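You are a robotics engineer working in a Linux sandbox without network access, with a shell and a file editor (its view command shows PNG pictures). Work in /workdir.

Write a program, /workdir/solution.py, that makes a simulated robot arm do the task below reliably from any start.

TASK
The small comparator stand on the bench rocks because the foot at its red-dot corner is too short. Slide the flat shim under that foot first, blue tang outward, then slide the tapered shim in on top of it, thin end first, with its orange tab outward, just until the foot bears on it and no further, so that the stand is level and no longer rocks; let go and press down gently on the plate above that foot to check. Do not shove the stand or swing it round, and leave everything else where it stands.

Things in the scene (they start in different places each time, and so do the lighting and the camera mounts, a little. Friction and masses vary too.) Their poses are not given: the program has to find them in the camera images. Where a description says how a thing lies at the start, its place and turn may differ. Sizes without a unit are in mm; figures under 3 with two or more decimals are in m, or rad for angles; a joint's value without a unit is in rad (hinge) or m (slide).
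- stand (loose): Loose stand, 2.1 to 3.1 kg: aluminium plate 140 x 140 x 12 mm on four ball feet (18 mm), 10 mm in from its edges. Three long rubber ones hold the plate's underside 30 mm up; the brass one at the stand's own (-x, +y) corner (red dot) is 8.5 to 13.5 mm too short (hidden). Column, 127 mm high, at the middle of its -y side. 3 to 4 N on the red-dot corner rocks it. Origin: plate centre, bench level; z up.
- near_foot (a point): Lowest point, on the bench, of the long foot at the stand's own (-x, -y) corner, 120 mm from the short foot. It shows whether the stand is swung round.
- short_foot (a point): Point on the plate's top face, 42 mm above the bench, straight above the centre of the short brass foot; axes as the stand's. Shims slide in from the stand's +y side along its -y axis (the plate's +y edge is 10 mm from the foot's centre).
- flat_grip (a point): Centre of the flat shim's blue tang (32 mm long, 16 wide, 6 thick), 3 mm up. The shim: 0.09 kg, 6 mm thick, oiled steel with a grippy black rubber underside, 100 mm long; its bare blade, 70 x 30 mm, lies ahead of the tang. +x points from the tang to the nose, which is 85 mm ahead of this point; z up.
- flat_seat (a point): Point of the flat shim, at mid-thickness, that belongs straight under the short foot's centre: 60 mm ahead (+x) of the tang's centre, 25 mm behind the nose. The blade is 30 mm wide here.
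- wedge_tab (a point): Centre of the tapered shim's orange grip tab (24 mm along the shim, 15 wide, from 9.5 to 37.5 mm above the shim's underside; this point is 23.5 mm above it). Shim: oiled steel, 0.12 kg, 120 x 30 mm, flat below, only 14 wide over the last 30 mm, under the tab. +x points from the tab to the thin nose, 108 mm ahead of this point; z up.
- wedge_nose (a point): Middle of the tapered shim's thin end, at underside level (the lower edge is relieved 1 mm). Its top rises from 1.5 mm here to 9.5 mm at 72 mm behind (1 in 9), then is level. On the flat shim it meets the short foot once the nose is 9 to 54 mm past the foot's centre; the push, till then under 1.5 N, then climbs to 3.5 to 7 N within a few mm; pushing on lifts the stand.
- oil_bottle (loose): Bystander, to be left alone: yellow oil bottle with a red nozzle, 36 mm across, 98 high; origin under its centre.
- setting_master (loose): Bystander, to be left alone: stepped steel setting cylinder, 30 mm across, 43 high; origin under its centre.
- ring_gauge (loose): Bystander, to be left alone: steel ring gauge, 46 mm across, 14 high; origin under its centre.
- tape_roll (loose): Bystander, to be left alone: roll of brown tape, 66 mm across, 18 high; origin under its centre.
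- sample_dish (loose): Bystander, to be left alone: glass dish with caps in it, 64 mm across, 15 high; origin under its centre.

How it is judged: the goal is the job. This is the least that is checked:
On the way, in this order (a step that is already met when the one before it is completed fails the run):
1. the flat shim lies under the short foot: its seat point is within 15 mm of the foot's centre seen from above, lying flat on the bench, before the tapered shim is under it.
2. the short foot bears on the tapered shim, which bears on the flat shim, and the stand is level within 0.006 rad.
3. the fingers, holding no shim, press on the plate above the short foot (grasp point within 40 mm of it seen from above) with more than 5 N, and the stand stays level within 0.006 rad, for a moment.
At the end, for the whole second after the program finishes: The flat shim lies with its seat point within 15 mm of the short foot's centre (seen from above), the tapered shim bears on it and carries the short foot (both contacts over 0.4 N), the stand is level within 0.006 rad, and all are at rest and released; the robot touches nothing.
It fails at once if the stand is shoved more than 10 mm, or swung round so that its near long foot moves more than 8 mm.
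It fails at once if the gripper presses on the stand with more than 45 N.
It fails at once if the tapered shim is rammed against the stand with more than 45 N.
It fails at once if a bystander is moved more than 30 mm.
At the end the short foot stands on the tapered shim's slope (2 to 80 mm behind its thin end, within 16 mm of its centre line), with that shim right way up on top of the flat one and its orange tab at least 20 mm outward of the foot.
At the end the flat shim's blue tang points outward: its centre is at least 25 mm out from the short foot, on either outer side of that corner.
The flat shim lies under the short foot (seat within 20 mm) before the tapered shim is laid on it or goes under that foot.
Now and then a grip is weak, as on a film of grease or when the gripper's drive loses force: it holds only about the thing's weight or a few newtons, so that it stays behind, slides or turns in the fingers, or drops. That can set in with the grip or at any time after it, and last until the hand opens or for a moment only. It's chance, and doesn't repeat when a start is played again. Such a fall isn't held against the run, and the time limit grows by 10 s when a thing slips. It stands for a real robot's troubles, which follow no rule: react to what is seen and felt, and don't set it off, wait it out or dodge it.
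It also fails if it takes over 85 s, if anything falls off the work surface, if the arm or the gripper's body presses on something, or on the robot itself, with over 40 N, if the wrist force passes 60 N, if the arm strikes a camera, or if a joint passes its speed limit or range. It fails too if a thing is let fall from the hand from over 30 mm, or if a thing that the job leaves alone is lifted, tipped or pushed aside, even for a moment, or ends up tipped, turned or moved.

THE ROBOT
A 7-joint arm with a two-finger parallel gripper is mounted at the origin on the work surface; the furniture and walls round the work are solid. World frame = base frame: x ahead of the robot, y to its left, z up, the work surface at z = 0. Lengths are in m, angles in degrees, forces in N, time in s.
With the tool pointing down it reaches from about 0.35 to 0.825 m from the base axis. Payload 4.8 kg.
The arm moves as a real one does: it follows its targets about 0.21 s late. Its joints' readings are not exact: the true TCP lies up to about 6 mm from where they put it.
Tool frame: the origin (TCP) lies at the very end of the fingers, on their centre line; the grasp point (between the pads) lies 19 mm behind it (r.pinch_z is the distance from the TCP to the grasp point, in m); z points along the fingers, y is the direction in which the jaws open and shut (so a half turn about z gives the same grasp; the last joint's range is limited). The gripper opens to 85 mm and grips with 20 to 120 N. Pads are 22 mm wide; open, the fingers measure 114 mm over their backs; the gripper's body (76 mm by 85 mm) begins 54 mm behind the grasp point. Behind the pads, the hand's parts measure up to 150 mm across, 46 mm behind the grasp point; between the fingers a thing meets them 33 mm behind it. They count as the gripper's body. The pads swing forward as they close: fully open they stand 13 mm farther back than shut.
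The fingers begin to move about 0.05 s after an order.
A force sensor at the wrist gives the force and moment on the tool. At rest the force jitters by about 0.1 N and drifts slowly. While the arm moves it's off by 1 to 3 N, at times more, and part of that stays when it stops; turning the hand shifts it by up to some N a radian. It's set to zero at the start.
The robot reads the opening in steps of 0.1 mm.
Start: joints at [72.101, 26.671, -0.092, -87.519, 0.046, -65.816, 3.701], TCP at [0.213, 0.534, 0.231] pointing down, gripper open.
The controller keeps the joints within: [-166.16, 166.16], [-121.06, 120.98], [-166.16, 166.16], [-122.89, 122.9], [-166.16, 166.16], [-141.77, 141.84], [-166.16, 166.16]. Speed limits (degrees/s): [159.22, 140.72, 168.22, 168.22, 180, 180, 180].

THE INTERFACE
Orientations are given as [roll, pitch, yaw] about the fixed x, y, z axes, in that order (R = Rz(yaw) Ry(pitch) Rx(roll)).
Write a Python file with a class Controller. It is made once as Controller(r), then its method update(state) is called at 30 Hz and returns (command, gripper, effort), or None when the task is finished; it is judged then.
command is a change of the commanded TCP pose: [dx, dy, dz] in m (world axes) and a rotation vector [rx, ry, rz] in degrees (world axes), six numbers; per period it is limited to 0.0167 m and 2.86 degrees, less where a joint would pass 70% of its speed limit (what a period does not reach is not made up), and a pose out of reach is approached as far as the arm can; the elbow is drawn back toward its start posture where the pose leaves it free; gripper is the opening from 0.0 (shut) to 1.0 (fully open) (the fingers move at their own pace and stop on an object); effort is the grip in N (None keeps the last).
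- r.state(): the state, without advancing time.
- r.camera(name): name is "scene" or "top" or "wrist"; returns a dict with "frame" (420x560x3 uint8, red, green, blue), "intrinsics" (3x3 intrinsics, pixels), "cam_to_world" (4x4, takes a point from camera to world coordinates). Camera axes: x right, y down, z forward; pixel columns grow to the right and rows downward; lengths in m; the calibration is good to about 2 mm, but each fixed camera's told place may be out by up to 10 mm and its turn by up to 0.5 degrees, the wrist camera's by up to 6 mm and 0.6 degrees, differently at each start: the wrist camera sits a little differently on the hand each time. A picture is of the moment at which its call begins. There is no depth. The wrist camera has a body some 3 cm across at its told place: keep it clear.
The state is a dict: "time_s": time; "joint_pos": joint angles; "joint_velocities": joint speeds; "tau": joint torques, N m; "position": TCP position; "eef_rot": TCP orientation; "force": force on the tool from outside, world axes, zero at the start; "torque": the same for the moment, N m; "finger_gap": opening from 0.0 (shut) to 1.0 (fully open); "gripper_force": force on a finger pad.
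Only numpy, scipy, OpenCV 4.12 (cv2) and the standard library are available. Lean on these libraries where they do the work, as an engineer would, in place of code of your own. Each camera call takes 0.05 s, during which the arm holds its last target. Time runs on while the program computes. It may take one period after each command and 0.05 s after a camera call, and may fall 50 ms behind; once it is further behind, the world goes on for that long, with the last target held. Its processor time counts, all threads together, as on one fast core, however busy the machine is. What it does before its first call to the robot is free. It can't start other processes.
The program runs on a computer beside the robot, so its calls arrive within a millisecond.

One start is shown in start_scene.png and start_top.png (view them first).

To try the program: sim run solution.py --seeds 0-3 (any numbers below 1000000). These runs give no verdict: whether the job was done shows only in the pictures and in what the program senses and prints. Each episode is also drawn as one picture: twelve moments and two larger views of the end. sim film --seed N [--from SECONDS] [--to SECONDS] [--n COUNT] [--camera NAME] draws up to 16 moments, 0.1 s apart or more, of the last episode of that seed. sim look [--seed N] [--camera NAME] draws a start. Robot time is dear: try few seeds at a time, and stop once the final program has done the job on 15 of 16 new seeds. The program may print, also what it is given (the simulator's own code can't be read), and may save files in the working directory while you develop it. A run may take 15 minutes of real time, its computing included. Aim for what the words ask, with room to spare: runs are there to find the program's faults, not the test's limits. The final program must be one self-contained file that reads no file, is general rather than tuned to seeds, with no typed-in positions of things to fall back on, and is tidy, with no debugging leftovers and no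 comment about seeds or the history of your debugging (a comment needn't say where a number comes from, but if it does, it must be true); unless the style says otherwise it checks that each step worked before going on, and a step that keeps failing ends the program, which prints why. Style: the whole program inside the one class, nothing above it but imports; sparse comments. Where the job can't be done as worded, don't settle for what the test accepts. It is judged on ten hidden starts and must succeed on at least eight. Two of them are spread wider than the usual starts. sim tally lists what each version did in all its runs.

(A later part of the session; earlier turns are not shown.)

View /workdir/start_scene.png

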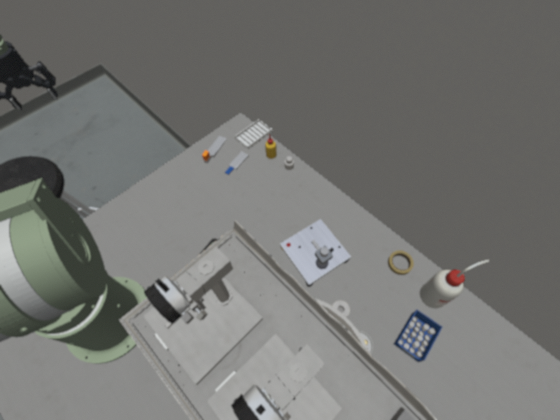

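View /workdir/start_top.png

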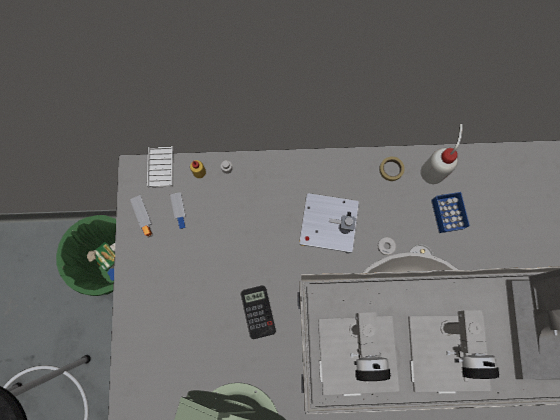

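```bash
cd /workdir; cat > solution.py <<'E'
import itertools

import cv2
import numpy as np
from scipy.optimize import least_squares
from scipy.spatial.transform import Rotation


class Controller:
    """Shims the stand's short foot. Poses are [x, y, z, yaw, nose-down pitch] in m and rad."""

    DT = 1 / 30
    PLATE_TOP = 0.042
    FOOT = np.array([-0.060, 0.060, 0.0])
    # Red dot and three holes on the plate's top face, in the stand's frame.
    MARKS = np.array([[-0.052, 0.052, 0.042], [-0.030, 0.030, 0.042],
                      [0.030, 0.060, 0.042], [0.060, -0.030, 0.042]])
    HUES = {"red": (172, 184), "orange": (5, 17), "yellow": (19, 30), "blue": (100, 122)}
    # A shim's origin is where the pads hold it, grip_z above its underside; x points to the nose.
    # "goal" is how far short of the foot the origin is let go, "bed" the height it then lies on.
    SHIMS = {
        "flat": dict(colour="blue", nose=0.085, tail=0.016, grip_z=0.004, colour_z=0.005,
                     goal=0.060, bed=0.0, effort=60),
        "wedge": dict(colour="orange", nose=0.108, tail=0.012, grip_z=0.030, colour_z=0.026,
                      goal=0.102, bed=0.006, effort=40),
    }
    # The part-open hand as boxes: x from, x to, half width, underside above the fingertips.
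    HAND = [(-0.012, 0.012, 0.023, 0.0), (-0.015, 0.015, 0.034, 0.030), (-0.020, 0.020, 0.050, 0.045),
            (-0.020, 0.020, 0.058, 0.065), (-0.020, 0.020, 0.066, 0.085), (-0.040, 0.040, 0.043, 0.070),
            (0.055, 0.092, 0.035, 0.125)]
    OPEN = 0.031 / 0.085
    PAD_HALF = 0.011
    HOVER = 0.070
    LIFT = 0.014
    NOSE_START = 0.022
    SLIDE_PITCH = np.radians(1.2)
    MARGIN = 0.012

    def __init__(self, r):
        self.r = r
        self.state = r.state()
        self.cmd = self.measured()
        self.cmd_rot = Rotation.from_euler("xyz", self.state["eef_rot"], degrees=True)
        self.opening, self.effort = self.OPEN, 40
        self.camera_fix = np.eye(4)
        self.bench_z = None  # TCP reading at which shut fingertips meet the bench
        self.pose = {}
        self.job = self.run()

    def update(self, state):
        self.state = state
        try:
            target = next(self.job)
        except StopIteration:
            return None
        except RuntimeError as why:
            print("Stopped:", why)
            return None
        rot = self.hand_rotation(target)
        command = np.r_[target[:3] - self.cmd[:3], (rot * self.cmd_rot.inv()).as_rotvec(degrees=True)]
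        self.cmd, self.cmd_rot = np.array(target), rot
        return command, self.opening, self.effort

    def say(self, text):
        print(f"{self.state['time_s']:5.1f} s  {text}")

    # ---- the job ----

    def run(self):
        yield from self.survey()
        self.choose_lane()
        yield from self.place("flat")
        yield from self.place("wedge")
        for _ in range(3):
            yield from self.seat_wedge()
            if (yield from self.press_check()):
                self.say("done: the stand is firm")
                return
            yield from self.place("wedge")
        raise RuntimeError("the stand still rocks")

    def survey(self):
        """Finds everything from above, then calibrates the wrist camera on the stand's marks."""
        top = self.look("top")
        rough = self.pose["stand"] = self.find_stand(top)
        for name in self.SHIMS:
            self.pose[name] = self.find_shim(top, name)
        self.clutter = self.find_clutter(top)
        sightings = []
        yaw = self.cmd[3]
        for spot, turn in (([-0.01, 0.01, 0.18], 0.0), ([-0.05, 0.04, 0.16], -1.3)):
            yield from self.follow(self.trajectory([np.r_[self.to_world(rough, spot), yaw + turn, 0]]))
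            yield from self.hold(0.35)
            view = self.look("wrist")
            sightings.append((view, *self.find_marks(view)))
        self.calibrate(sightings)
        shift = self.pose["stand"][:2] - rough[:2]
        self.clutter[:, :2] += shift
        for name in self.SHIMS:
            self.pose[name][:2] += shift

    def choose_lane(self):
        """Takes the stand's +y side, or the nearest free direction round the same corner."""
        best = None
        for turn in sorted(np.arange(-15, 91, 7.5), key=abs):
            self.lane_turn = np.radians(turn)
            room = self.MARGIN
            for name, shim in self.SHIMS.items():
                z = shim["bed"] + shim["grip_z"] - 0.004
                poses = [self.on_lane(d, z) for d in np.linspace(shim["goal"], shim["nose"] + self.NOSE_START, 6)]
                things = self.obstacles(["wedge"] if name == "flat" else [])
                room = min(room, self.clearance(poses, things, name).min())
            poses = [self.on_lane(d, 0.020) for d in np.linspace(0.075, 0.135, 6)]
            poses += [self.on_lane(d, self.PLATE_TOP) for d in np.linspace(0, 0.075, 6)]
            room = min(room, self.clearance(poses, self.obstacles([])).min())
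            if np.hypot(*self.on_lane(0.135, 0)[:2]) > 0.35 and (best is None or room > best[0] + 0.001):
                best = room, turn
            if best and best[0] >= self.MARGIN:
                break
        if best is None or best[0] <= 0:
            raise RuntimeError("there is no free way in to the short foot")
        self.lane_turn = np.radians(best[1])
        self.say(f"way in: {best[1]:.0f} degrees off the stand's +y side")

    def place(self, name):
        """Brings a shim under the foot and lets go; repeats until the camera sees it there."""
        for attempt in range(5):
            yield from self.inspect(name)
            if self.in_place(name):
                return
            if attempt < 4:
                if (yield from self.pick(name)) and (yield from self.carry(name)):
                    yield from self.slide_in(name)
                yield from self.release(name)
        raise RuntimeError(f"could not get the {name} shim under the foot")

    def in_place(self, name):
        shim, pose = self.SHIMS[name], self.pose[name]
        ahead, aside, _ = self.to_local(pose, self.on_lane(0, 0)[:3])
        skew = abs(self.wrap(pose[3] - self.on_lane(0, 0)[3]))
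        if ahead < 0.15 and skew < 0.5:
            self.say(f"{name}: foot {ahead * 1e3:.1f} mm ahead of the grip, {aside * 1e3:.1f} mm off the centre line")
        near, far = (0.054, 0.066) if name == "flat" else (0.045, shim["nose"] + 0.002)
        return near < ahead < far and abs(aside) < 0.006 and skew < 0.15

    def inspect(self, name):
        """Locates a shim with the wrist camera; the top camera helps if it has gone astray."""
        for retry in (False, True):
            if retry:
                yield from self.travel(np.r_[self.cmd[:2], 0.2, self.cmd[3], 0])
            else:
                yield from self.travel(self.above(self.pose[name], -0.022, self.HOVER))
            yield from self.hold(0.3)
            view = self.look("wrist")
            try:
                seen = self.find_shim(view, name, self.pose[name], 0.2 if retry else 0.04)
            except RuntimeError:
                if retry:
                    raise
                continue
            self.pose[name] = seen
            if retry:
                yield from self.travel(self.above(seen, -0.022, self.HOVER))
                yield from self.hold(0.3)
                view = self.look("wrist")
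                self.pose[name] = self.find_shim(view, name, seen, 0.04)
            self.update_stand(view)
            return

    def pick(self, name):
        shim, pose = self.SHIMS[name], self.pose[name]
        self.opening, self.effort = self.OPEN, shim["effort"]
        if name == "flat":
            yield from self.follow(self.trajectory([self.above(pose, -0.001, 0.035)], 0.15))
            expected, doubt = (0.0, 0.007) if self.bench_z is None else (self.bench_z, 0.002)
            z = yield from self.lower(expected + doubt, expected - 0.009, lambda f, m: f > 2.5)
            if z is None:
                raise RuntimeError("the fingers did not find the bench")
            self.bench_z = z + 0.0007
            yield from self.hold(0.2, self.at_height(z + 0.005))
            yield from self.hold(0.3, self.at_height(z + 0.0022))
            yield from self.until(lambda: self.measured()[2] > z + 0.0018, 1.0)
        else:
            z = self.bench_z + pose[2] - 0.006
            yield from self.follow(self.trajectory([self.above(pose, 0, z + 0.025), self.above(pose, 0, z)], 0.1))
            yield from self.hold(0.35)
        self.opening = 0.0
        yield from self.hold(0.6)
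        hand = self.measured()
        along = self.to_local(hand, pose[:3])[0]
        self.in_hand = np.array([along, 0, pose[2] - hand[2], 0, 0])
        self.tip_above_underside = hand[2] - self.bench_z - (pose[2] - shim["grip_z"])
        if not self.gripping():
            self.say(f"{name}: the grasp missed")
        return self.gripping()

    def carry(self, name):
        """Takes the held shim, low over the bench, to the start of the lane."""
        shim = self.SHIMS[name]
        low = self.bench_z + self.tip_above_underside + self.LIFT
        goal = self.on_lane(shim["nose"] + self.NOSE_START + self.in_hand[0], low)
        self.pose[name] = self.pose[name].copy()
        for i, target in enumerate(self.route(goal, (low, low + 0.045, low + 0.10), name)):
            yield target
            if not self.gripping() or (i % 8 == 7 and self.has_slipped(name)):
                self.say(f"{name}: slipped while carried")
                if self.gripping():
                    yield from self.follow(self.trajectory([self.at_height(low - self.LIFT + shim["bed"] + 0.002)], 0.1))
                yield from self.hold(0.3)
                return False
        return True

    def slide_in(self, name):
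        """Lowers the shim until its nose touches, then slides it toward the foot."""
        shim = self.SHIMS[name]
        rest = self.bench_z + shim["bed"] + self.tip_above_underside + shim["nose"] * self.SLIDE_PITCH
        yield from self.follow(self.trajectory([np.r_[self.cmd[:4], self.SLIDE_PITCH]]))
        z = yield from self.lower(rest + 0.003, rest - 0.003,
                                  lambda f, m: f > 6 or (m > 0.06 and self.measured()[2] < rest + 0.003))
        self.say(f"{name}: nose touch {z} vs {rest}")
        z = rest if z is None else z
        goal = self.on_lane(shim["goal"] + self.in_hand[0], z + 0.0003)
        goal[4] = self.SLIDE_PITCH
        yield from self.hold(0.2, self.at_height(z + 0.002))
        start = self.push_force()
        for target in self.trajectory([goal], 0.05):
            yield target
            if not self.gripping() or self.push_force() - start > 14:
                self.say(f"{name}: slipped or met something while sliding in")
                yield from self.hold(0.3, self.above(self.measured(), -0.002, self.cmd[2]))
                return
        yield from self.hold(0.35)

    def release(self, name):
        hand = self.measured()
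        self.pose[name] = self.above(hand, self.in_hand[0], self.SHIMS[name]["grip_z"])
        self.opening = self.OPEN
        yield from self.hold(0.2)
        yield from self.until(lambda: self.state["finger_gap"] > self.OPEN - 0.03, 1.0)

    def seat_wedge(self):
        """Pushes the free wedge with shut fingers, so that it lies flat and only its own drag is felt."""
        pose = self.pose["wedge"]
        touch = -self.SHIMS["wedge"]["tail"] - self.PAD_HALF
        z = self.bench_z + 0.022
        self.opening = 0.0
        start = self.above(pose, touch - 0.008, z)
        yield from self.follow(self.trajectory([np.r_[start[:2], self.HOVER - 0.01, start[3:]], start], 0.12))
        yield from self.hold(0.3)
        last = self.to_local(pose, self.on_lane(0, 0)[:3])[0] - 0.044 + touch
        forces, along = [], touch - 0.008
        while along < last:
            along += 0.005 * self.DT
            yield self.above(pose, along, z)
            forces.append(self.push_force())
            if len(forces) < 12:
                continue
            now = np.mean(forces[-3:])
            if now - np.median(forces[-60:-6]) > 1.6 or now - np.median(forces[:20]) > 2.8:
                break
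        else:
            raise RuntimeError("the wedge went in all the way without meeting the foot")
        reached = self.to_local(pose, self.measured()[:3])[0]
        yield from self.hold(0.35, self.above(pose, reached - 0.007, z))
        self.pose["wedge"] = self.above(pose, reached - touch + 0.001, pose[2])
        past = self.SHIMS["wedge"]["nose"] - self.to_local(self.pose["wedge"], self.on_lane(0, 0)[:3])[0]
        self.say(f"the foot bears with the wedge's nose {past * 1e3:.0f} mm past it")

    def press_check(self):
        """Presses above the foot; a rocking stand gives way under a few newtons."""
        plate = self.bench_z + self.PLATE_TOP
        spot = np.r_[self.to_world(self.pose["stand"], self.FOOT * 0.95)[:2], plate + 0.016, self.cmd[3], 0]
        yield from self.follow(self.trajectory([self.at_height(spot[2]), spot], 0.2))
        yield from self.hold(0.2)
        first = yield from self.lower(plate + 0.003, plate - 0.006, lambda f, m: f > 1.2, 0.002)
        if first is None:
            raise RuntimeError("the fingers did not find the plate")
        pressed, peak = 0, 0
        for _ in range(120):
            force = self.state["force"][2] - self.unloaded
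            peak = max(peak, force)
            pressed += force > 6.5
            if pressed > 18 or force > 25:
                break
            yield self.at_height(self.cmd[2] - np.clip((8.5 - force) * 0.0002, -0.002, 0.0008) * self.DT)
        give = first - self.measured()[2]
        self.say(f"pressed with {peak:.1f} N, the plate gave {give * 1e3:.2f} mm")
        yield from self.follow(self.trajectory([self.at_height(self.HOVER + 0.01)], 0.15))
        yield from self.hold(0.4)
        return pressed > 0 and give < 0.0004

    # ---- sensing by hand ----

    def measured(self):
        x_axis = Rotation.from_euler("xyz", self.state["eef_rot"], degrees=True).apply([1, 0, 0])
        return np.r_[self.state["position"], np.arctan2(x_axis[1], x_axis[0]), -np.arcsin(x_axis[2])]

    def push_force(self):
        return -self.state["force"][:2] @ [np.cos(self.cmd[3]), np.sin(self.cmd[3])]

    def gripping(self):
        return 0.011 < self.state["finger_gap"] * 0.085 < 0.020

    def has_slipped(self, name):
        view = self.look("wrist")
        view["T"] = self.camera_in_hand @ self.camera_fix
        pose = self.in_hand + [0, 0, 0, 0, 0.04]
        for step, reach in ((1.0, 0.0015), (0.4, 0.0007)):
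            pose, _ = self.fit(view, name, pose, step * np.array([0.002, 0.0008, 0, 0.008, 0.04]), reach)
        self.seen_in_hand = pose
        return abs(pose[0] - self.in_hand[0]) > 0.004 or pose[4] > 0.07

    # ---- motion ----

    def hold(self, seconds, target=None):
        for _ in range(round(seconds / self.DT)):
            yield self.cmd if target is None else target

    def until(self, done, seconds):
        for _ in range(round(seconds / self.DT)):
            if done():
                return
            yield self.cmd

    def follow(self, poses):
        for pose in poses:
            yield pose

    def lower(self, slow_z, last_z, touched, creep=0.003):
        """Goes down until touched(upward force, nose-up moment); gives the height reached, or None."""
        side = np.array([np.sin(self.cmd[3]), -np.cos(self.cmd[3]), 0])
        loads, speed = [], 0.0
        while self.measured()[2] > last_z and self.cmd[2] > last_z - 0.004:
            speed = min(speed + 0.008, 0.06, creep + 2.5 * max(0, self.cmd[2] - slow_z))
            yield self.at_height(self.cmd[2] - speed * self.DT)
            loads.append([self.state["force"][2], self.state["torque"] @ side])
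            if len(loads) > 10:
                base = np.median(loads[-20:-4], axis=0)
                self.unloaded = base[0]
                force, moment = loads[-1] - base
                if force > 10 or (self.measured()[2] < slow_z + 0.005 and touched(force, moment)):
                    return self.measured()[2]
        return None

    def trajectory(self, waypoints, speed=0.36):
        """Eased moves from the commanded pose through the waypoints, overlapped at the corners."""
        moves = np.diff([self.cmd, *waypoints], axis=0)
        moves = moves[np.abs(moves).max(axis=1) > 1e-5]
        if not len(moves):
            return self.cmd[None]
        length = np.linalg.norm(moves[:, :3], axis=1)
        spans = np.max([1.57 * length / speed, 1.57 * np.abs(moves[:, 3]) / 1.35, 0.25 + 2 * np.sqrt(length)], axis=0)
        starts = np.r_[0, np.cumsum(spans[:-1] - 0.25 * np.minimum(spans[:-1], spans[1:]))]
        t = np.arange(1, (starts[-1] + spans[-1]) / self.DT + 1)[:, None] * self.DT
        return self.cmd + (0.5 - 0.5 * np.cos(np.pi * np.clip((t - starts) / spans, 0, 1))) @ moves

    def travel(self, goal):
        yield from self.follow(self.route(goal, (self.HOVER, 0.15)))

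    def route(self, goal, heights, held=None):
        """The lowest, shortest path to the goal that keeps clear of things."""
        things = self.obstacles([n for n in ("stand", "flat", "wedge") if n != held])
        speed = 0.25 if held else 0.36
        lead = []
        start = self.cmd.copy()
        if held:
            # A nose under the plate is drawn straight out before it is raised.
            while self.under_plate(self.to_world(start, [[self.SHIMS[held]["nose"], y, 0] for y in (-0.015, 0, 0.015)]),
                                   0.006).any():
                start = self.above(start, -0.005, self.cmd[2] + 0.001)
            lead = [start]
        middle = (start + goal) / 2
        things = things[np.linalg.norm(things[:, :2] - middle[:2], axis=1) < np.linalg.norm((goal - start)[:2]) / 2 + 0.25]
        needed = np.minimum(self.MARGIN, self.clearance([self.cmd, goal], things, held)) - 0.002
        vias = [None]
        if held:
            for back, share, turned in itertools.product((0.03, 0.07, 0.12), (0.5, 0, 1), (0.5, 0, 1)):
                via = start + share * (goal - start) - [back, 0, 0, 0, 0]
                via[3] = start[3] + turned * (goal[3] - start[3])
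                if np.hypot(*via[:2]) > 0.35:
                    vias.append(via)
        best = None
        for z, via in itertools.product(heights, vias):
            points = [start, goal] if via is None else [start, via, goal]
            points = [np.r_[p[:2], max(p[2], z), p[3:]] for p in points]
            if not held and np.linalg.norm((goal - start)[:2]) < 0.04:
                points = [np.r_[start[:2], max(start[2], min(z, goal[2] - 0.015)), start[3:]]]
            path = self.trajectory(lead + points + [goal], speed)
            short = np.max(needed - self.clearance(path[::3], things, held), initial=0)
            if best is None or short < best[0] - 0.001:
                best = short, path
            if short <= 0:
                break
        return best[1]

    def obstacles(self, names):
        """Points (x, y, height) on the clutter and on the named things."""
        def patch(name, x0, x1, y0, y1, height):
            xs, ys = (np.linspace(a, b, int((b - a) / 0.012) + 2) for a, b in ((x0, x1), (y0, y1)))
            points = self.to_world(self.pose[name], [[x, y, 0] for x in xs for y in ys])
            points[:, 2] = height
            return points

        parts = {"stand": [(-0.07, 0.07, -0.07, 0.07, 0.042), (-0.03, 0.035, -0.07, -0.02, 0.127),
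                           (-0.006, 0.006, -0.02, 0.02, 0.127)],
                 "flat": [(-0.016, 0.085, -0.015, 0.015, 0.006)],
                 "wedge": [(-0.012, 0.012, -0.008, 0.008, 0.044), (0.012, 0.108, -0.015, 0.015, 0.010)]}
        return np.vstack([self.clutter] + [patch(n, *part) for n in names for part in parts[n]])

    def clearance(self, poses, things, held=None):
        """Each point's least distance from the hand and the held shim over the poses."""
        poses = np.asarray(poses, np.float32)
        things = things.astype(np.float32)
        boxes = list(self.HAND)
        if held:
            shim = self.SHIMS[held]
            boxes.append((-shim["tail"], shim["nose"], 0.015, 0.003 - shim["grip_z"]))
        dx, dy = things[:, 0] - poses[:, :1], things[:, 1] - poses[:, 1:2]
        cos, sin = np.cos(poses[:, 3:4]), np.sin(poses[:, 3:4])
        x, y = dx * cos + dy * sin, np.abs(dy * cos - dx * sin)
        over = poses[:, 2:3] - np.float32(self.bench_z or 0) - things[:, 2]
        gaps = [np.maximum(np.maximum(np.maximum(x0 - x, x - x1), y - half), 3 * (over + under)).min(axis=0)
                for x0, x1, half, under in boxes]
        return np.min(gaps, axis=0)

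    # ---- geometry ----

    @staticmethod
    def wrap(angle):
        return (angle + np.pi) % (2 * np.pi) - np.pi

    @staticmethod
    def hand_rotation(pose):
        return Rotation.from_euler("xyz", [np.pi, pose[4], pose[3]])

    @staticmethod
    def to_world(pose, points):
        return Rotation.from_euler("z", pose[3]).apply(np.array(points, float)) + pose[:3]

    @staticmethod
    def to_local(pose, points):
        return Rotation.from_euler("z", -pose[3]).apply(np.array(points, float) - pose[:3])

    def above(self, pose, along, z):
        return np.r_[self.to_world(pose, [along, 0, 0])[:2], z, pose[3], 0]

    def at_height(self, z):
        return np.r_[self.cmd[:2], z, self.cmd[3:]]

    def on_lane(self, distance, z):
        stand = self.pose["stand"]
        foot = np.r_[self.to_world(stand, self.FOOT), stand[3] - np.pi / 2 + self.lane_turn, 0]
        return self.above(foot, -distance, z)

    def under_plate(self, points, margin):
        return np.abs(self.to_local(self.pose["stand"], points)[:, :2]).max(axis=1) < 0.07 + margin

    # ---- vision ----

    def look(self, name):
        hand = self.r.state()
        shot = self.r.camera(name)
        told = shot["cam_to_world"]
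        if name == "wrist" and not hasattr(self, "camera_in_hand"):
            frame = np.eye(4)
            rot = Rotation.from_euler("xyz", hand["eef_rot"], degrees=True) * Rotation.from_euler("x", np.pi)
            frame[:3, :3], frame[:3, 3] = rot.as_matrix(), hand["position"]
            self.camera_in_hand = np.linalg.inv(frame) @ told
        return dict(rgb=shot["frame"], K=shot["intrinsics"], T=told @ self.camera_fix if name == "wrist" else told,
                    smooth=cv2.GaussianBlur(shot["frame"].astype(np.float32), (3, 3), 0.6))

    @staticmethod
    def project(view, points):
        p = (points - view["T"][:3, 3]) @ (view["T"][:3, :3] @ view["K"].T)
        return p[..., :2] / p[..., 2:]

    @staticmethod
    def on_plane(view, pixels, z):
        pixels = np.asarray(pixels, float)
        rays = np.concatenate([pixels, np.ones_like(pixels[..., :1])], axis=-1)
        rays = rays @ (view["T"][:3, :3] @ np.linalg.inv(view["K"])).T
        return view["T"][:3, 3] + rays * (z - view["T"][2, 3]) / rays[..., 2:]

    def sample(self, view, image, points):
        pixels = self.project(view, points).astype(np.float32)
        return cv2.remap(image, pixels, None, cv2.INTER_LINEAR, borderMode=cv2.BORDER_REPLICATE)

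    def colour_mask(self, view, colour):
        hue, saturation, value = cv2.split(cv2.cvtColor(view["rgb"], cv2.COLOR_RGB2HSV))
        low, high = self.HUES[colour]
        return ((hue.astype(int) - low) % 180 <= high - low) & (saturation > 105) & (value > 40)

    def blobs(self, view, mask, z, least, most):
        """(pixel, point at height z) of each patch whose area there lies between least and most mm^2."""
        _, _, stats, centres = cv2.connectedComponentsWithStats(mask.astype(np.uint8))
        height, width = mask.shape
        found = []
        for (left, top, w, h, count), pixel in zip(stats[1:], centres[1:]):
            if count < 4 or left == 0 or top == 0 or left + w == width or top + h == height:
                continue
            point, right, down = self.on_plane(view, pixel + [[0, 0], [1, 0], [0, 1]], z)
            if least < count * np.linalg.norm(np.cross(right - point, down - point)) * 1e6 < most:
                found.append((pixel, point))
        return found

    @staticmethod
    def darkness(view, size):
        grey = view["rgb"].max(axis=2)
        return 1 - grey / np.maximum(cv2.morphologyEx(grey, cv2.MORPH_CLOSE, np.ones((size, size), np.uint8)), 60, dtype=np.float32)

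    def find_stand(self, view):
        """The red dot that has the plate's three holes round it."""
        dark = cv2.GaussianBlur(self.darkness(view, 7), (5, 5), 1.0)
        yaws = np.radians(np.arange(-180, 180, 1.0))
        turned = np.stack([Rotation.from_euler("z", yaws[:, None]).apply(m - self.MARKS[0]) for m in self.MARKS[1:]], axis=1)
        best = 0.06, None
        for _, dot in self.blobs(view, self.colour_mask(view, "red"), self.PLATE_TOP, 25, 260):
            score = self.sample(view, dark, dot + turned).min(axis=1)
            score *= self.sample(view, dark, dot + turned * 0.55).max(axis=1) < 0.5 * score
            if score.max() > best[0]:
                yaw = yaws[score.argmax()]
                best = score.max(), np.r_[self.to_world(np.r_[dot, yaw], -self.MARKS[0]), yaw, 0]
        if best[1] is None:
            raise RuntimeError("cannot see the stand")
        return best[1]

    def find_marks(self, view):
        """Indices and pixels of the plate's marks in a wrist picture."""
        expected = self.to_world(self.pose["stand"], self.MARKS)
        dots = self.blobs(view, self.colour_mask(view, "red"), self.PLATE_TOP, 70, 180)
        holes = self.blobs(view, self.darkness(view, 31) > 0.45, self.PLATE_TOP, 18, 70)
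        found = {}
        for i, (blobs, within) in enumerate([(dots, 0.04)] + [(holes, 0.010)] * 3):
            misses = [np.linalg.norm(point - expected[i]) for _, point in blobs]
            if misses and min(misses) < within:
                found[i], point = blobs[np.argmin(misses)]
                if i == 0:
                    expected += point - expected[0]
        return list(found), np.array(list(found.values()))

    def calibrate(self, sightings):
        """Solves for the stand's pose and the wrist camera's mounting error together."""
        if any(len(seen) < 3 for _, seen, _ in sightings):
            raise RuntimeError("cannot see the marks on the plate")

        def unpack(p):
            fix = np.eye(4)
            fix[:3, :3], fix[:3, 3] = Rotation.from_rotvec(p[6:]).as_matrix(), p[3:6]
            return np.array([p[0], p[1], 0, p[2], 0]), fix

        def residuals(p):
            stand, fix = unpack(p)
            marks = self.to_world(stand, self.MARKS)
            errors = [(self.project(dict(view, T=view["T"] @ fix), marks[seen]) - pixels).ravel() / 0.3
                      for view, seen, pixels in sightings]
            return np.concatenate(errors + [p[3:6] / 0.005, p[6:] / 0.005])

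        result = least_squares(residuals, np.r_[self.pose["stand"][[0, 1, 3]], np.zeros(6)], method="lm")
        if np.abs(result.fun).max() > 8:
            raise RuntimeError("the marks on the plate do not fit together")
        self.pose["stand"], self.camera_fix = unpack(result.x)

    def update_stand(self, view):
        """Takes the stand's place afresh from a close picture of its corner."""
        seen, pixels = self.find_marks(view)
        if len(seen) >= 2 and seen[0] == 0:
            shift = self.on_plane(view, pixels[0], self.PLATE_TOP) - self.to_world(self.pose["stand"], self.MARKS[0])
            if np.linalg.norm(shift) < 0.008:
                self.pose["stand"][:2] += shift[:2]

    def outline(self, name):
        """Points along a shim's upper edges, and the edges' normals."""
        if name == "flat":
            edges = [((15, 15, 6), (85, 15, 6)), ((-16, 8, 6), (15, 8, 6)),
                     ((85, 0, 6), (85, 15, 6)), ((-16, 0, 6), (-16, 8, 6)), ((15.5, 0, 6), (15.5, 15, 6))]
        else:
            edges = [((36, 15, 9.5), (108, 15, 1.5)), ((18, 15, 9.5), (36, 15, 9.5)), ((108, 0, 1.5), (108, 15, 1.5)),
                     ((-12, 7.5, 37.5), (12, 7.5, 37.5)), ((-12, 0, 37.5), (-12, 7.5, 37.5)), ((12, 0, 37.5), (12, 7.5, 37.5))]
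        points, normals = [], []
        for a, b in np.array(edges) * 1e-3:
            lengthwise = a[0] != b[0]
            count = round(np.linalg.norm(b - a) / (0.005 if lengthwise else 0.003))
            for share, side in itertools.product((np.arange(count) + 0.5) / count, (1, -1)):
                points.append((a + share * (b - a)) * [1, side, 1] - [0, 0, self.SHIMS[name]["grip_z"]])
                normals.append([0, 1, 0] if lengthwise else [1, 0, 0])
        return np.array(points), np.array(normals)

    def edge_scores(self, view, points, normals, poses, reach):
        turns = Rotation.from_euler("yz", poses[:, [4, 3]]).as_matrix().transpose(0, 2, 1)
        inner, outer = (self.sample(view, view["smooth"], (points + s * normals) @ turns + poses[:, None, :3])
                        for s in (-reach, reach))
        return np.sqrt(np.linalg.norm(inner - outer, axis=2) + 4).mean(axis=1)

    def fit(self, view, name, guess, steps, reach, hidden=None):
        """The pose on a grid round the guess at which the shim's outline lies best on edges."""
        points, normals = self.outline(name)
        if hidden is not None:
            points, normals = points[~hidden], normals[~hidden]
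        grid = np.meshgrid(*[np.arange(-2, 3) * step if step else [0.0] for step in steps])
        poses = guess + np.stack(grid, axis=-1).reshape(-1, 5)
        scores = self.edge_scores(view, points, normals, poses, reach)
        return poses[scores.argmax()], scores.max()

    def find_shim(self, view, name, near=None, within=np.inf):
        shim = self.SHIMS[name]
        points, normals = self.outline(name)
        mask = self.colour_mask(view, shim["colour"])
        saturation = cv2.cvtColor(view["rgb"], cv2.COLOR_RGB2HSV)[..., 1]
        blade = np.array([[[x, y, 0] for x in np.linspace(0.03, shim["nose"] - 0.01, 6) for y in (-0.008, 0.008)]])
        best = 0, None
        for pixel, centre in self.blobs(view, mask, shim["colour_z"], 200, 1600):
            if near is not None and np.linalg.norm(centre[:2] - near[:2]) > within:
                continue
            bed = 0.0
            if name == "wedge" and near is not None:
                ahead, aside, _ = self.to_local(self.pose["flat"], centre)
                bed = shim["bed"] * (-0.08 < ahead < 0.06 and abs(aside) < 0.02)
                centre = self.on_plane(view, pixel, shim["colour_z"] + bed)
            poses = np.tile(np.r_[centre[:2], bed + shim["grip_z"], 0, 0], (180, 1))
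            poses[:, 3] = np.radians(np.arange(-180, 180, 2))
            if within < 0.1:
                poses = poses[np.abs(self.wrap(poses[:, 3] - near[3])) < 1.0]
            pose = poses[self.edge_scores(view, points, normals, poses, 0.003).argmax()]
            hidden = self.under_plate(self.to_world(pose, points), 0.012)
            fine = view["T"][2, 3] / view["K"][0, 0]
            for step in (0.002, 0.001, 0.0004):
                pose, score = self.fit(view, name, pose, [step, step, 0, step * 12, 0], max(fine, step * 1.2), hidden)
            grey = (self.sample(view, saturation, self.to_world(pose, blade[0])[None]) < 70).mean()
            coloured = self.sample(view, mask.astype(np.float32), self.to_world(pose, points[points[:, 0] < 0.012] * [0.6, 0.5, 1])[None]).mean()
            if grey > 0.8 and coloured > 0.7 and score > best[0]:
                best = score, pose
        if best[1] is None:
            raise RuntimeError(f"cannot see the {name} shim")
        return best[1]

    def find_clutter(self, view):
        """Points (x, y, height) on whatever else stands on the bench."""
        cell = 0.0025
        xs, ys = np.meshgrid(np.arange(0.2, 0.8, cell), np.arange(-0.5, 0.4, cell), indexing="ij")
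        ground = np.stack([xs, ys, np.full_like(xs, 0.012)], axis=-1)
        plan = np.log(self.sample(view, view["smooth"], ground) + 10)
        slope = np.hypot(cv2.Sobel(plan, -1, 1, 0), cv2.Sobel(plan, -1, 0, 1)).max(axis=2) / 8
        busy = (slope > 0.04).astype(np.uint8)

        def erase(pose, lows, highs):
            corners = self.to_world(pose, list(itertools.product(*zip(lows, highs))))
            cells = (self.on_plane(view, self.project(view, corners), 0.012)[:, :2] - ground[0, 0, :2]) / cell
            cv2.fillConvexPoly(busy, cv2.convexHull(np.round(cells[:, ::-1]).astype(np.int32)), 0)

        erase(self.pose["stand"], (-0.08, -0.08, 0), (0.08, 0.08, 0.05))
        erase(self.pose["stand"], (-0.035, -0.075, 0), (0.04, -0.02, 0.13))
        reach = []
        for name, shim in self.SHIMS.items():
            erase(self.pose[name], (-shim["tail"] - 0.01, -0.024, -shim["grip_z"]), (shim["nose"] + 0.008, 0.024, 0.008))
            reach += [self.pose[name][1], self.to_world(self.pose[name], [shim["nose"], 0, 0])[1]]
        busy[ys > max(reach) + 0.005] = 0

        bottles = []
        yellow = cv2.morphologyEx(self.colour_mask(view, "yellow").astype(np.uint8), cv2.MORPH_CLOSE, np.ones((3, 3)))
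        nozzles = [point for _, point in self.blobs(view, self.colour_mask(view, "red"), 0.085, 60, 500)]
        for _, body in self.blobs(view, yellow, 0.035, 500, 2500):
            for nozzle in nozzles:
                if np.linalg.norm(nozzle[:2] - body[:2]) < 0.02:
                    erase(np.r_[nozzle[:2], 0, 0], (-0.024, -0.024, 0), (0.024, 0.024, 0.09))
                    bottles += [[nozzle[0] + radius * np.cos(a), nozzle[1] + radius * np.sin(a), height]
                                for radius, height in ((0.018, 0.074), (0.009, 0.098)) for a in np.arange(0, 6.2, 0.5)]

        # Small things count as high as the setting master, furniture as higher than the hand.
        _, labels, stats, _ = cv2.connectedComponentsWithStats(busy)
        ground[..., 2] = np.where(stats[:, 2:4].max(axis=1) * cell > 0.2, 0.2, 0.045)[labels]
        keep = (busy > 0) & (stats[:, 4] >= 10)[labels]
        return np.vstack([ground[::2, ::2][keep[::2, ::2]], np.reshape(bottles, (-1, 3))])
E
cat > offline.py <<'E'
import pickle,numpy as np,cv2,glob,sys,time
from solution import Controller
o=pickle.load(open('d/p0.pkl','rb'))
class R:
    def state(s): return o['state']
    def camera(s,n): return dict(o['top'],frame=s.img)
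files=[(int(f.split('/')[1][:-4]),f) for f in glob.glob('looks/*.png')]+[(int(f.split('_')[1][:-4])-3,f) for f in glob.glob('pics/look_*.png')]
ims={}
for sd,f in sorted(files):
    r=R(); r.img=cv2.imread(f)[:,:,::-1].copy(); c=Controller(r); t=time.process_time(); v=c.look('top')
    try:
        c.pose['stand']=c.find_stand(v)
        for n in c.SHIMS: c.pose[n]=c.find_shim(v,n)
        c.clutter=c.find_clutter(v); t1=time.process_time()-t
        c.say=lambda x:None; c.choose_lane(); c.bench_z=0
        im=cv2.resize(r.img[:,:,::-1],None,fx=1.5,fy=1.5)
        P=lambda p: tuple(np.round(c.project(v,np.array(p[:3]))*1.5+.25).astype(int))
        for p in c.clutter: cv2.circle(im,P([p[0],p[1],.012]),0,(0,0,255) if p[2]>.1 else (0,255,255) if p[2]<.05 else (255,0,255),-1)
        info=[]
        for n,col in (('flat',(255,255,0)),('wedge',(0,255,0))):
            sh=c.SHIMS[n]; z=sh['grip_z']-.004
            cv2.line(im,P(c.pose[n]),P(c.to_world(c.pose[n],[sh['nose'],0,0])),col,1)
            c.cmd=c.above(c.pose[n],0,z); room=c.clearance([c.cmd],c.obstacles(['stand','wedge'] if n=='flat' else ['stand'])).min()
            low=z+c.LIFT; t=time.process_time(); path=c.route(c.on_lane(sh['nose']+c.NOSE_START,low),(low,low+.045,low+.1),n)
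            info+=[f"{n} yaw {np.degrees(c.pose[n][3]):4.0f} room {room*1e3:3.0f} h {(path[:,2].max()-z)*1e3:3.0f} T {len(path)/30:.1f} cpu {time.process_time()-t:.2f}"]
            for q in path[::2]: cv2.circle(im,P(q),1,col,-1)
            c.pose[n]=c.on_lane(sh['goal'],0)
        cv2.line(im,P(c.on_lane(0,0.04)),P(c.on_lane(.13,0)),(255,255,255),1)
        print(sd,f"st {np.degrees(c.pose['stand'][3]):4.0f} lane {np.degrees(c.lane_turn):4.0f} n {len(c.clutter)} {t1:.2f}",*info)
        im=im[175:475,160:590].copy(); cv2.putText(im,str(sd),(5,15),0,.5,(0,255,255)); ims[sd]=im
    except RuntimeError as e: print(sd,'ERR',e)
I=[ims[s] for s in (6,7,12,27,31,32,36,39,44,58,62,77,93,104,109,111,123,114,90,54) if s in ims]
I+=[I[0]*0]*(-len(I)%4)
cv2.imwrite('m.png',np.vstack([np.hstack(I[i:i+4]) for i in range(0,len(I),4)]))
E
ls pics | head -3; OMP_NUM_THREADS=1 python3 offline.py
```

```text
film_2_0.png
film_3_0.png
film_4_0.png
6 st    1 lane   30 n 1936 0.09 flat yaw    1 room  91 h  14 T 1.7 cpu 0.00 wedge yaw  -27 room  11 h  14 T 2.2 cpu 0.02
7 st  -32 lane   -7 n 2011 0.06 flat yaw   10 room   4 h 114 T 3.8 cpu 0.04 wedge yaw  -17 room  16 h 114 T 3.4 cpu 0.03
8 st   -3 lane    0 n 2088 0.06 flat yaw   -4 room  20 h  14 T 2.2 cpu 0.00 wedge yaw    5 room 111 h  14 T 2.4 cpu 0.00
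9 st    0 lane    0 n 1955 0.06 flat yaw  -15 room  74 h  14 T 2.2 cpu 0.01 wedge yaw  -16 room  87 h  14 T 1.9 cpu 0.00
10 st  -23 lane    0 n 1912 0.06 flat yaw    0 room  14 h  14 T 2.7 cpu 0.00 wedge yaw   14 room 130 h  14 T 3.0 cpu 0.00
11 st   -8 lane    0 n 1870 0.06 flat yaw   -7 room  56 h  14 T 2.2 cpu 0.00 wedge yaw   18 room 107 h  14 T 2.7 cpu 0.00
12 st   -8 lane   90 n 1811 0.06 flat yaw   14 room  13 h  59 T 3.0 cpu 0.02 wedge yaw  -11 room  68 h  14 T 1.3 cpu 0.00
13 st    0 lane    0 n 1733 0.06 flat yaw    3 room  63 h  14 T 2.3 cpu 0.00 wedge yaw  -12 room 114 h  14 T 2.0 cpu 0.00
14 st   10 lane    0 n 1721 0.06 flat yaw    4 room  62 h  14 T 2.2 cpu 0.00 wedge yaw    2 room  76 h  14 T 2.1 cpu 0.00
15 st  -31 lane    0 n 1846 0.08 flat yaw   -2 room  46 h  59 T 3.5 cpu 0.01 wedge yaw   -1 room  -3 h  14 T 3.4 cpu 0.01
16 st    1 lane    0 n 1999 0.06 flat yaw   -7 room  24 h  14 T 2.8 cpu 0.00 wedge yaw   -6 room  61 h  14 T 2.1 cpu 0.00
17 st    9 lane    7 n 2091 0.08 flat yaw   20 room  58 h  14 T 3.1 cpu 0.01 wedge yaw  -12 room  87 h  14 T 1.6 cpu 0.00
18 st   -4 lane   30 n 1912 0.06 flat yaw   -8 room  92 h  59 T 2.5 cpu 0.01 wedge yaw  -13 room  78 h  14 T 1.4 cpu 0.00
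19 st  -13 lane    0 n 1911 0.06 flat yaw  -24 room  14 h  14 T 2.0 cpu 0.00 wedge yaw   18 room  84 h  14 T 2.5 cpu 0.00
20 st   14 lane    0 n 1640 0.07 flat yaw   -1 room  86 h  14 T 2.4 cpu 0.01 wedge yaw   -4 room  81 h  14 T 1.8 cpu 0.00
21 st  -12 lane    0 n 1911 0.06 flat yaw   15 room  81 h  14 T 2.8 cpu 0.00 wedge yaw    5 room 134 h  14 T 2.5 cpu 0.00
22 st    5 lane    0 n 1881 0.06 flat yaw   -0 room  72 h  14 T 3.1 cpu 0.00 wedge yaw   -3 room  -1 h  14 T 2.1 cpu 0.00
23 ERR cannot see the stand
24 ERR cannot see the wedge shim
25 st  -16 lane    0 n 1857 0.08 flat yaw   10 room  78 h  14 T 2.7 cpu 0.00 wedge yaw  -26 room  47 h  14 T 2.0 cpu 0.00
26 ERR there is no free way in to the short foot
27 st    8 lane   53 n 2173 0.06 flat yaw   34 room 117 h  59 T 2.7 cpu 0.01 wedge yaw  -21 room  59 h  14 T 1.2 cpu 0.00
28 st    6 lane    0 n 2115 0.05 flat yaw   -3 room  35 h  14 T 2.0 cpu 0.00 wedge yaw   13 room  76 h  14 T 3.0 cpu 0.00
29 st   -1 lane    0 n 1913 0.06 flat yaw  -30 room  64 h  14 T 1.6 cpu 0.00 wedge yaw   -1 room 135 h  14 T 2.2 cpu 0.00
30 st   -7 lane    0 n 1829 0.06 flat yaw  -18 room  14 h  14 T 2.0 cpu 0.00 wedge yaw   -6 room  71 h  14 T 2.2 cpu 0.00
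31 st   13 lane   22 n 2054 0.07 flat yaw   -3 room   5 h  14 T 2.4 cpu 0.01 wedge yaw   -1 room  14 h 114 T 2.5 cpu 0.02
32 ERR cannot see the stand
33 st   -3 lane    0 n 1798 0.06 flat yaw    7 room  27 h  14 T 2.3 cpu 0.01 wedge yaw  -23 room  77 h  14 T 1.8 cpu 0.00
34 st   -5 lane    0 n 2309 0.08 flat yaw   46 room -15 h 114 T 4.8 cpu 0.06 wedge yaw    0 room  48 h  14 T 2.3 cpu 0.00
35 st    3 lane    0 n 1704 0.06 flat yaw   10 room  22 h  14 T 3.2 cpu 0.01 wedge yaw    0 room  82 h  14 T 2.2 cpu 0.00
36 st   -7 lane   60 n 1639 0.06 flat yaw  -31 room  78 h  14 T 1.9 cpu 0.00 wedge yaw    3 room  42 h  14 T 1.9 cpu 0.00
37 st   -9 lane    0 n 1858 0.06 flat yaw  -23 room   2 h  14 T 1.9 cpu 0.00 wedge yaw   -5 room 134 h  14 T 2.3 cpu 0.00
38 st  -18 lane    0 n 1763 0.07 flat yaw   -1 room   9 h  59 T 3.2 cpu 0.02 wedge yaw   -3 room  97 h  14 T 2.5 cpu 0.00
39 st  -17 lane   22 n 1709 0.06 flat yaw    2 room  63 h  14 T 2.0 cpu 0.01 wedge yaw  -18 room  20 h  14 T 2.4 cpu 0.01
40 st  -30 lane    0 n 1861 0.06 flat yaw   -7 room  63 h  59 T 3.4 cpu 0.02 wedge yaw   -4 room  78 h  14 T 2.7 cpu 0.00
41 st   13 lane   -7 n 1585 0.06 flat yaw    0 room   5 h  59 T 2.8 cpu 0.01 wedge yaw  -25 room  91 h  14 T 1.6 cpu 0.00
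42 ERR cannot see the wedge shim
43 st    4 lane    0 n 2041 0.06 flat yaw  -12 room  35 h  14 T 3.4 cpu 0.01 wedge yaw  -15 room  62 h  14 T 1.8 cpu 0.00
44 st   37 lane  -15 n 1942 0.06 flat yaw  -12 room   7 h  14 T 2.2 cpu 0.01 wedge yaw   21 room  51 h  14 T 2.2 cpu 0.00
45 st   13 lane    0 n 1964 0.06 flat yaw    3 room  41 h  14 T 2.0 cpu 0.00 wedge yaw    4 room 131 h  14 T 2.0 cpu 0.00
46 st   -2 lane    0 n 1891 0.08 flat yaw   -9 room   4 h  14 T 2.6 cpu 0.00 wedge yaw    2 room  76 h  14 T 2.8 cpu 0.00
47 st  -14 lane    0 n 1941 0.06 flat yaw   11 room  13 h  59 T 3.4 cpu 0.01 wedge yaw   14 room  87 h  14 T 2.8 cpu 0.00
48 st   -3 lane    7 n 1939 0.06 flat yaw   23 room  62 h  14 T 2.6 cpu 0.00 wedge yaw   19 room 126 h  14 T 2.5 cpu 0.00
49 st    7 lane    0 n 1873 0.06 flat yaw   -4 room  31 h  14 T 2.0 cpu 0.00 wedge yaw  -13 room 207 h  14 T 1.8 cpu 0.00
50 st   33 lane    0 n 1879 0.06 flat yaw   -7 room   7 h  14 T 1.4 cpu 0.00 wedge yaw    5 room 137 h  14 T 1.6 cpu 0.00
51 ERR cannot see the wedge shim
52 st  -23 lane   22 n 1822 0.06 flat yaw  -17 room  70 h  14 T 1.9 cpu 0.00 wedge yaw   17 room 166 h  14 T 2.6 cpu 0.00
53 st  -10 lane    0 n 1955 0.06 flat yaw   10 room  70 h  14 T 2.6 cpu 0.00 wedge yaw    2 room  22 h  14 T 2.2 cpu 0.00
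54 st   18 lane   30 n 1592 0.07 flat yaw  -24 room  24 h  59 T 2.4 cpu 0.01 wedge yaw   -3 room  72 h  14 T 1.2 cpu 0.00
55 st    6 lane    0 n 2138 0.07 flat yaw   -2 room  21 h  14 T 2.0 cpu 0.01 wedge yaw   -9 room  93 h  14 T 1.9 cpu 0.00
56 st   11 lane    0 n 1914 0.06 flat yaw   -1 room  -8 h  14 T 2.7 cpu 0.01 wedge yaw   26 room 111 h  14 T 2.5 cpu 0.00
57 st    0 lane    0 n 1662 0.06 flat yaw  -11 room  46 h  59 T 2.7 cpu 0.02 wedge yaw    3 room  80 h  14 T 2.3 cpu 0.00
58 st   12 lane    0 n 1724 0.07 flat yaw  -17 room  25 h  14 T 2.6 cpu 0.01 wedge yaw   12 room  90 h  14 T 2.2 cpu 0.00
59 st   20 lane    0 n 1947 0.06 flat yaw   -7 room  89 h  14 T 2.3 cpu 0.00 wedge yaw    7 room  72 h  14 T 2.0 cpu 0.00
60 st    3 lane   -7 n 1845 0.06 flat yaw  -15 room  62 h  14 T 2.8 cpu 0.00 wedge yaw  -11 room  87 h  14 T 2.1 cpu 0.00
61 st   32 lane    0 n 1925 0.06 flat yaw  -15 room  -7 h  14 T 1.9 cpu 0.00 wedge yaw   18 room  99 h  14 T 1.9 cpu 0.00
62 st   -8 lane   60 n 1680 0.06 flat yaw    1 room  23 h  59 T 2.2 cpu 0.01 wedge yaw  -21 room  49 h  14 T 1.6 cpu 0.00
63 st  -16 lane   15 n 1869 0.08 flat yaw    6 room  44 h  14 T 2.3 cpu 0.00 wedge yaw    4 room  76 h  14 T 2.3 cpu 0.00
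64 st    3 lane    0 n 1868 0.06 flat yaw  -17 room  17 h  59 T 3.1 cpu 0.02 wedge yaw   -7 room 103 h  14 T 2.0 cpu 0.00
65 ERR there is no free way in to the short foot
66 st  -21 lane    0 n 1781 0.06 flat yaw   -2 room   8 h  14 T 2.6 cpu 0.00 wedge yaw    1 room  36 h  14 T 2.7 cpu 0.00
67 st   -5 lane    7 n 1954 0.06 flat yaw  -12 room  83 h  14 T 2.5 cpu 0.00 wedge yaw  -12 room  31 h  14 T 2.7 cpu 0.01
68 st   21 lane    0 n 1899 0.06 flat yaw   -1 room  46 h  14 T 1.6 cpu 0.00 wedge yaw   27 room  97 h  14 T 2.3 cpu 0.00
69 st   29 lane    0 n 1820 0.06 flat yaw    1 room  63 h  14 T 2.9 cpu 0.00 wedge yaw   13 room  87 h  14 T 1.9 cpu 0.00
70 st   28 lane    0 n 1839 0.06 flat yaw   12 room  46 h  14 T 1.9 cpu 0.01 wedge yaw   -8 room  62 h  14 T 1.5 cpu 0.00
71 st   -1 lane    0 n 1883 0.07 flat yaw    1 room  69 h  14 T 2.2 cpu 0.00 wedge yaw    4 room 172 h  14 T 2.6 cpu 0.00
72 st  -20 lane   22 n 1845 0.06 flat yaw   -5 room  -2 h  14 T 3.4 cpu 0.01 wedge yaw  -10 room   2 h  14 T 2.3 cpu 0.01
73 ERR there is no free way in to the short foot
74 st    2 lane    0 n 1934 0.06 flat yaw   19 room  24 h  14 T 2.6 cpu 0.00 wedge yaw   23 room  82 h  14 T 2.6 cpu 0.00
75 st   -7 lane    0 n 2035 0.07 flat yaw   27 room   3 h  14 T 3.5 cpu 0.02 wedge yaw  -13 room  57 h  14 T 2.1 cpu 0.00
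76 st    3 lane    0 n 1940 0.06 flat yaw  -12 room  56 h  14 T 1.9 cpu 0.00 wedge yaw    6 room 139 h  14 T 2.3 cpu 0.00
77 st  -15 lane   45 n 1709 0.06 flat yaw  -28 room  32 h  14 T 2.0 cpu 0.01 wedge yaw  -22 room  58 h  14 T 1.8 cpu 0.00
78 ERR cannot see the wedge shim
79 st  -19 lane    0 n 1775 0.08 flat yaw   10 room  25 h  14 T 2.8 cpu 0.01 wedge yaw  -39 room 101 h  14 T 1.8 cpu 0.00
80 st   14 lane    0 n 1755 0.06 flat yaw   13 room  28 h  59 T 2.9 cpu 0.01 wedge yaw   15 room  90 h  14 T 2.2 cpu 0.00
81 st  -14 lane   -7 n 1730 0.07 flat yaw    9 room  63 h  14 T 3.8 cpu 0.02 wedge yaw    2 room  78 h  14 T 2.7 cpu 0.00
82 st    5 lane    0 n 1917 0.07 flat yaw   14 room  15 h  14 T 3.1 cpu 0.01 wedge yaw   10 room   7 h  14 T 2.3 cpu 0.00
83 st  -13 lane   15 n 1820 0.09 flat yaw   -9 room  25 h  14 T 2.0 cpu 0.00 wedge yaw   14 room  90 h  14 T 2.4 cpu 0.00
84 st  -24 lane    0 n 1802 0.06 flat yaw   -2 room  14 h  14 T 2.6 cpu 0.00 wedge yaw  -10 room 100 h  14 T 2.7 cpu 0.00
85 st   -7 lane    0 n 1879 0.06 flat yaw   -8 room  86 h  14 T 3.1 cpu 0.01 wedge yaw  -32 room  45 h  14 T 1.7 cpu 0.00
86 ERR there is no free way in to the short foot
87 st   -6 lane   15 n 2017 0.07 flat yaw  -21 room  51 h  14 T 1.6 cpu 0.00 wedge yaw  -24 room  83 h  14 T 1.8 cpu 0.00
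88 st   18 lane    0 n 1981 0.06 flat yaw  -19 room  34 h  14 T 1.5 cpu 0.00 wedge yaw   -9 room 125 h  14 T 1.7 cpu 0.00
89 st    9 lane    0 n 1912 0.06 flat yaw    6 room 119 h  14 T 2.3 cpu 0.00 wedge yaw   13 room  44 h  14 T 2.1 cpu 0.00
90 st   -2 lane    0 n 1754 0.06 flat yaw  -12 room  34 h  14 T 2.0 cpu 0.00 wedge yaw   16 room 142 h  14 T 2.6 cpu 0.00
91 st    4 lane   30 n 2090 0.06 flat yaw    3 room  78 h  14 T 1.9 cpu 0.00 wedge yaw   10 room  14 h  14 T 1.7 cpu 0.00
92 st  -10 lane    0 n 1782 0.06 flat yaw  -17 room  23 h  14 T 2.3 cpu 0.00 wedge yaw  -16 room 162 h  14 T 2.8 cpu 0.00
93 st    7 lane   38 n 1561 0.08 flat yaw    5 room  49 h  14 T 2.2 cpu 0.01 wedge yaw  -43 room  33 h  14 T 1.6 cpu 0.00
94 st  -24 lane    0 n 1722 0.07 flat yaw  -16 room   3 h  14 T 2.4 cpu 0.00 wedge yaw   30 room  81 h  14 T 3.3 cpu 0.00
95 st   -8 lane    0 n 1972 0.06 flat yaw   11 room  63 h  14 T 2.9 cpu 0.01 wedge yaw  -13 room  62 h  14 T 2.1 cpu 0.00
96 st  -14 lane    0 n 1972 0.06 flat yaw   27 room  55 h  14 T 2.7 cpu 0.00 wedge yaw  -31 room  13 h  14 T 1.9 cpu 0.00
97 st   22 lane    0 n 1799 0.07 flat yaw    5 room  81 h  14 T 2.0 cpu 0.00 wedge yaw  -10 room  30 h  14 T 1.6 cpu 0.00
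98 st  -19 lane    0 n 1867 0.08 flat yaw  -16 room  27 h  59 T 3.0 cpu 0.02 wedge yaw    7 room  40 h  14 T 2.7 cpu 0.00
99 st   28 lane    0 n 1907 0.06 flat yaw  -13 room  47 h  59 T 2.3 cpu 0.01 wedge yaw   -2 room  78 h  14 T 1.6 cpu 0.00
100 st  -13 lane    0 n 2442 0.07 flat yaw   49 room -19 h 114 T 5.1 cpu 0.08 wedge yaw    8 room  13 h  59 T 3.3 cpu 0.02
101 st   22 lane    0 n 1923 0.06 flat yaw   37 room  66 h  14 T 2.6 cpu 0.01 wedge yaw    3 room  75 h  14 T 1.8 cpu 0.00
102 st  -26 lane   30 n 1819 0.06 flat yaw   18 room  72 h  14 T 2.5 cpu 0.02 wedge yaw    4 room  71 h  14 T 2.2 cpu 0.00
103 st    5 lane    0 n 1824 0.06 flat yaw   -7 room  10 h  14 T 2.0 cpu 0.02 wedge yaw  -28 room  78 h  14 T 1.5 cpu 0.00
104 st   -4 lane    0 n 2001 0.06 flat yaw   -4 room   7 h  14 T 3.0 cpu 0.02 wedge yaw    3 room 148 h  14 T 2.4 cpu 0.00
105 st    0 lane    0 n 1978 0.07 flat yaw    8 room  13 h  14 T 2.1 cpu 0.00 wedge yaw    4 room  42 h  14 T 2.1 cpu 0.00
106 st   10 lane    7 n 1805 0.06 flat yaw    5 room 115 h  14 T 2.2 cpu 0.00 wedge yaw   19 room 115 h  14 T 2.2 cpu 0.00
107 st   -6 lane    0 n 1922 0.06 flat yaw  -28 room   7 h  14 T 1.8 cpu 0.00 wedge yaw  -17 room  92 h  14 T 2.4 cpu 0.00
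108 st   -1 lane    0 n 1971 0.06 flat yaw   -2 room  61 h  14 T 2.2 cpu 0.00 wedge yaw  -22 room  59 h  14 T 1.9 cpu 0.00
109 st  -22 lane    0 n 1939 0.06 flat yaw    1 room  39 h  14 T 3.8 cpu 0.01 wedge yaw  -19 room  -8 h  14 T 2.0 cpu 0.00
110 st   -1 lane    0 n 1897 0.06 flat yaw  -11 room  63 h  14 T 1.8 cpu 0.01 wedge yaw  -19 room 152 h  14 T 1.8 cpu 0.00
111 st   -5 lane    0 n 1458 0.07 flat yaw -175 room  56 h 114 T 4.9 cpu 0.09 wedge yaw  -15 room  90 h  14 T 2.0 cpu 0.00
112 st  -16 lane    0 n 1849 0.06 flat yaw   -0 room  19 h  14 T 2.5 cpu 0.00 wedge yaw   12 room  34 h  14 T 2.8 cpu 0.00
113 st    9 lane    0 n 1901 0.06 flat yaw  -18 room  -4 h 114 T 4.2 cpu 0.06 wedge yaw  -18 room  72 h  14 T 1.7 cpu 0.00
114 ERR there is no free way in to the short foot
115 ERR cannot see the wedge shim
116 st   20 lane    0 n 1880 0.08 flat yaw   15 room  23 h  14 T 2.1 cpu 0.01 wedge yaw   16 room  89 h  14 T 2.1 cpu 0.00
117 ERR there is no free way in to the short foot
118 st   -5 lane    0 n 1868 0.06 flat yaw   10 room  33 h  14 T 3.4 cpu 0.01 wedge yaw   18 room 106 h  14 T 2.7 cpu 0.00
119 st   16 lane    0 n 1926 0.06 flat yaw    4 room  41 h  14 T 1.9 cpu 0.00 wedge yaw   -4 room  68 h  14 T 1.8 cpu 0.00
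120 st   -8 lane    0 n 2067 0.06 flat yaw   -7 room  34 h  14 T 2.2 cpu 0.00 wedge yaw   19 room 120 h  14 T 2.8 cpu 0.00
121 st    5 lane    0 n 1938 0.06 flat yaw    3 room  60 h  14 T 2.2 cpu 0.00 wedge yaw    7 room 126 h  14 T 2.4 cpu 0.00
122 st   21 lane    0 n 1944 0.08 flat yaw   20 room  60 h  14 T 2.2 cpu 0.00 wedge yaw    3 room 175 h  14 T 1.8 cpu 0.00
123 st  -28 lane    0 n 1982 0.06 flat yaw   15 room  -1 h 114 T 3.8 cpu 0.06 wedge yaw    6 room  91 h  59 T 4.8 cpu 0.04
124 st  -35 lane    0 n 1872 0.06 flat yaw    8 room  63 h  14 T 3.1 cpu 0.00 wedge yaw    6 room  89 h  14 T 3.0 cpu 0.00
125 st  -23 lane   15 n 1689 0.08 flat yaw    4 room  10 h  14 T 2.4 cpu 0.00 wedge yaw    0 room  10 h  14 T 2.1 cpu 0.01
```

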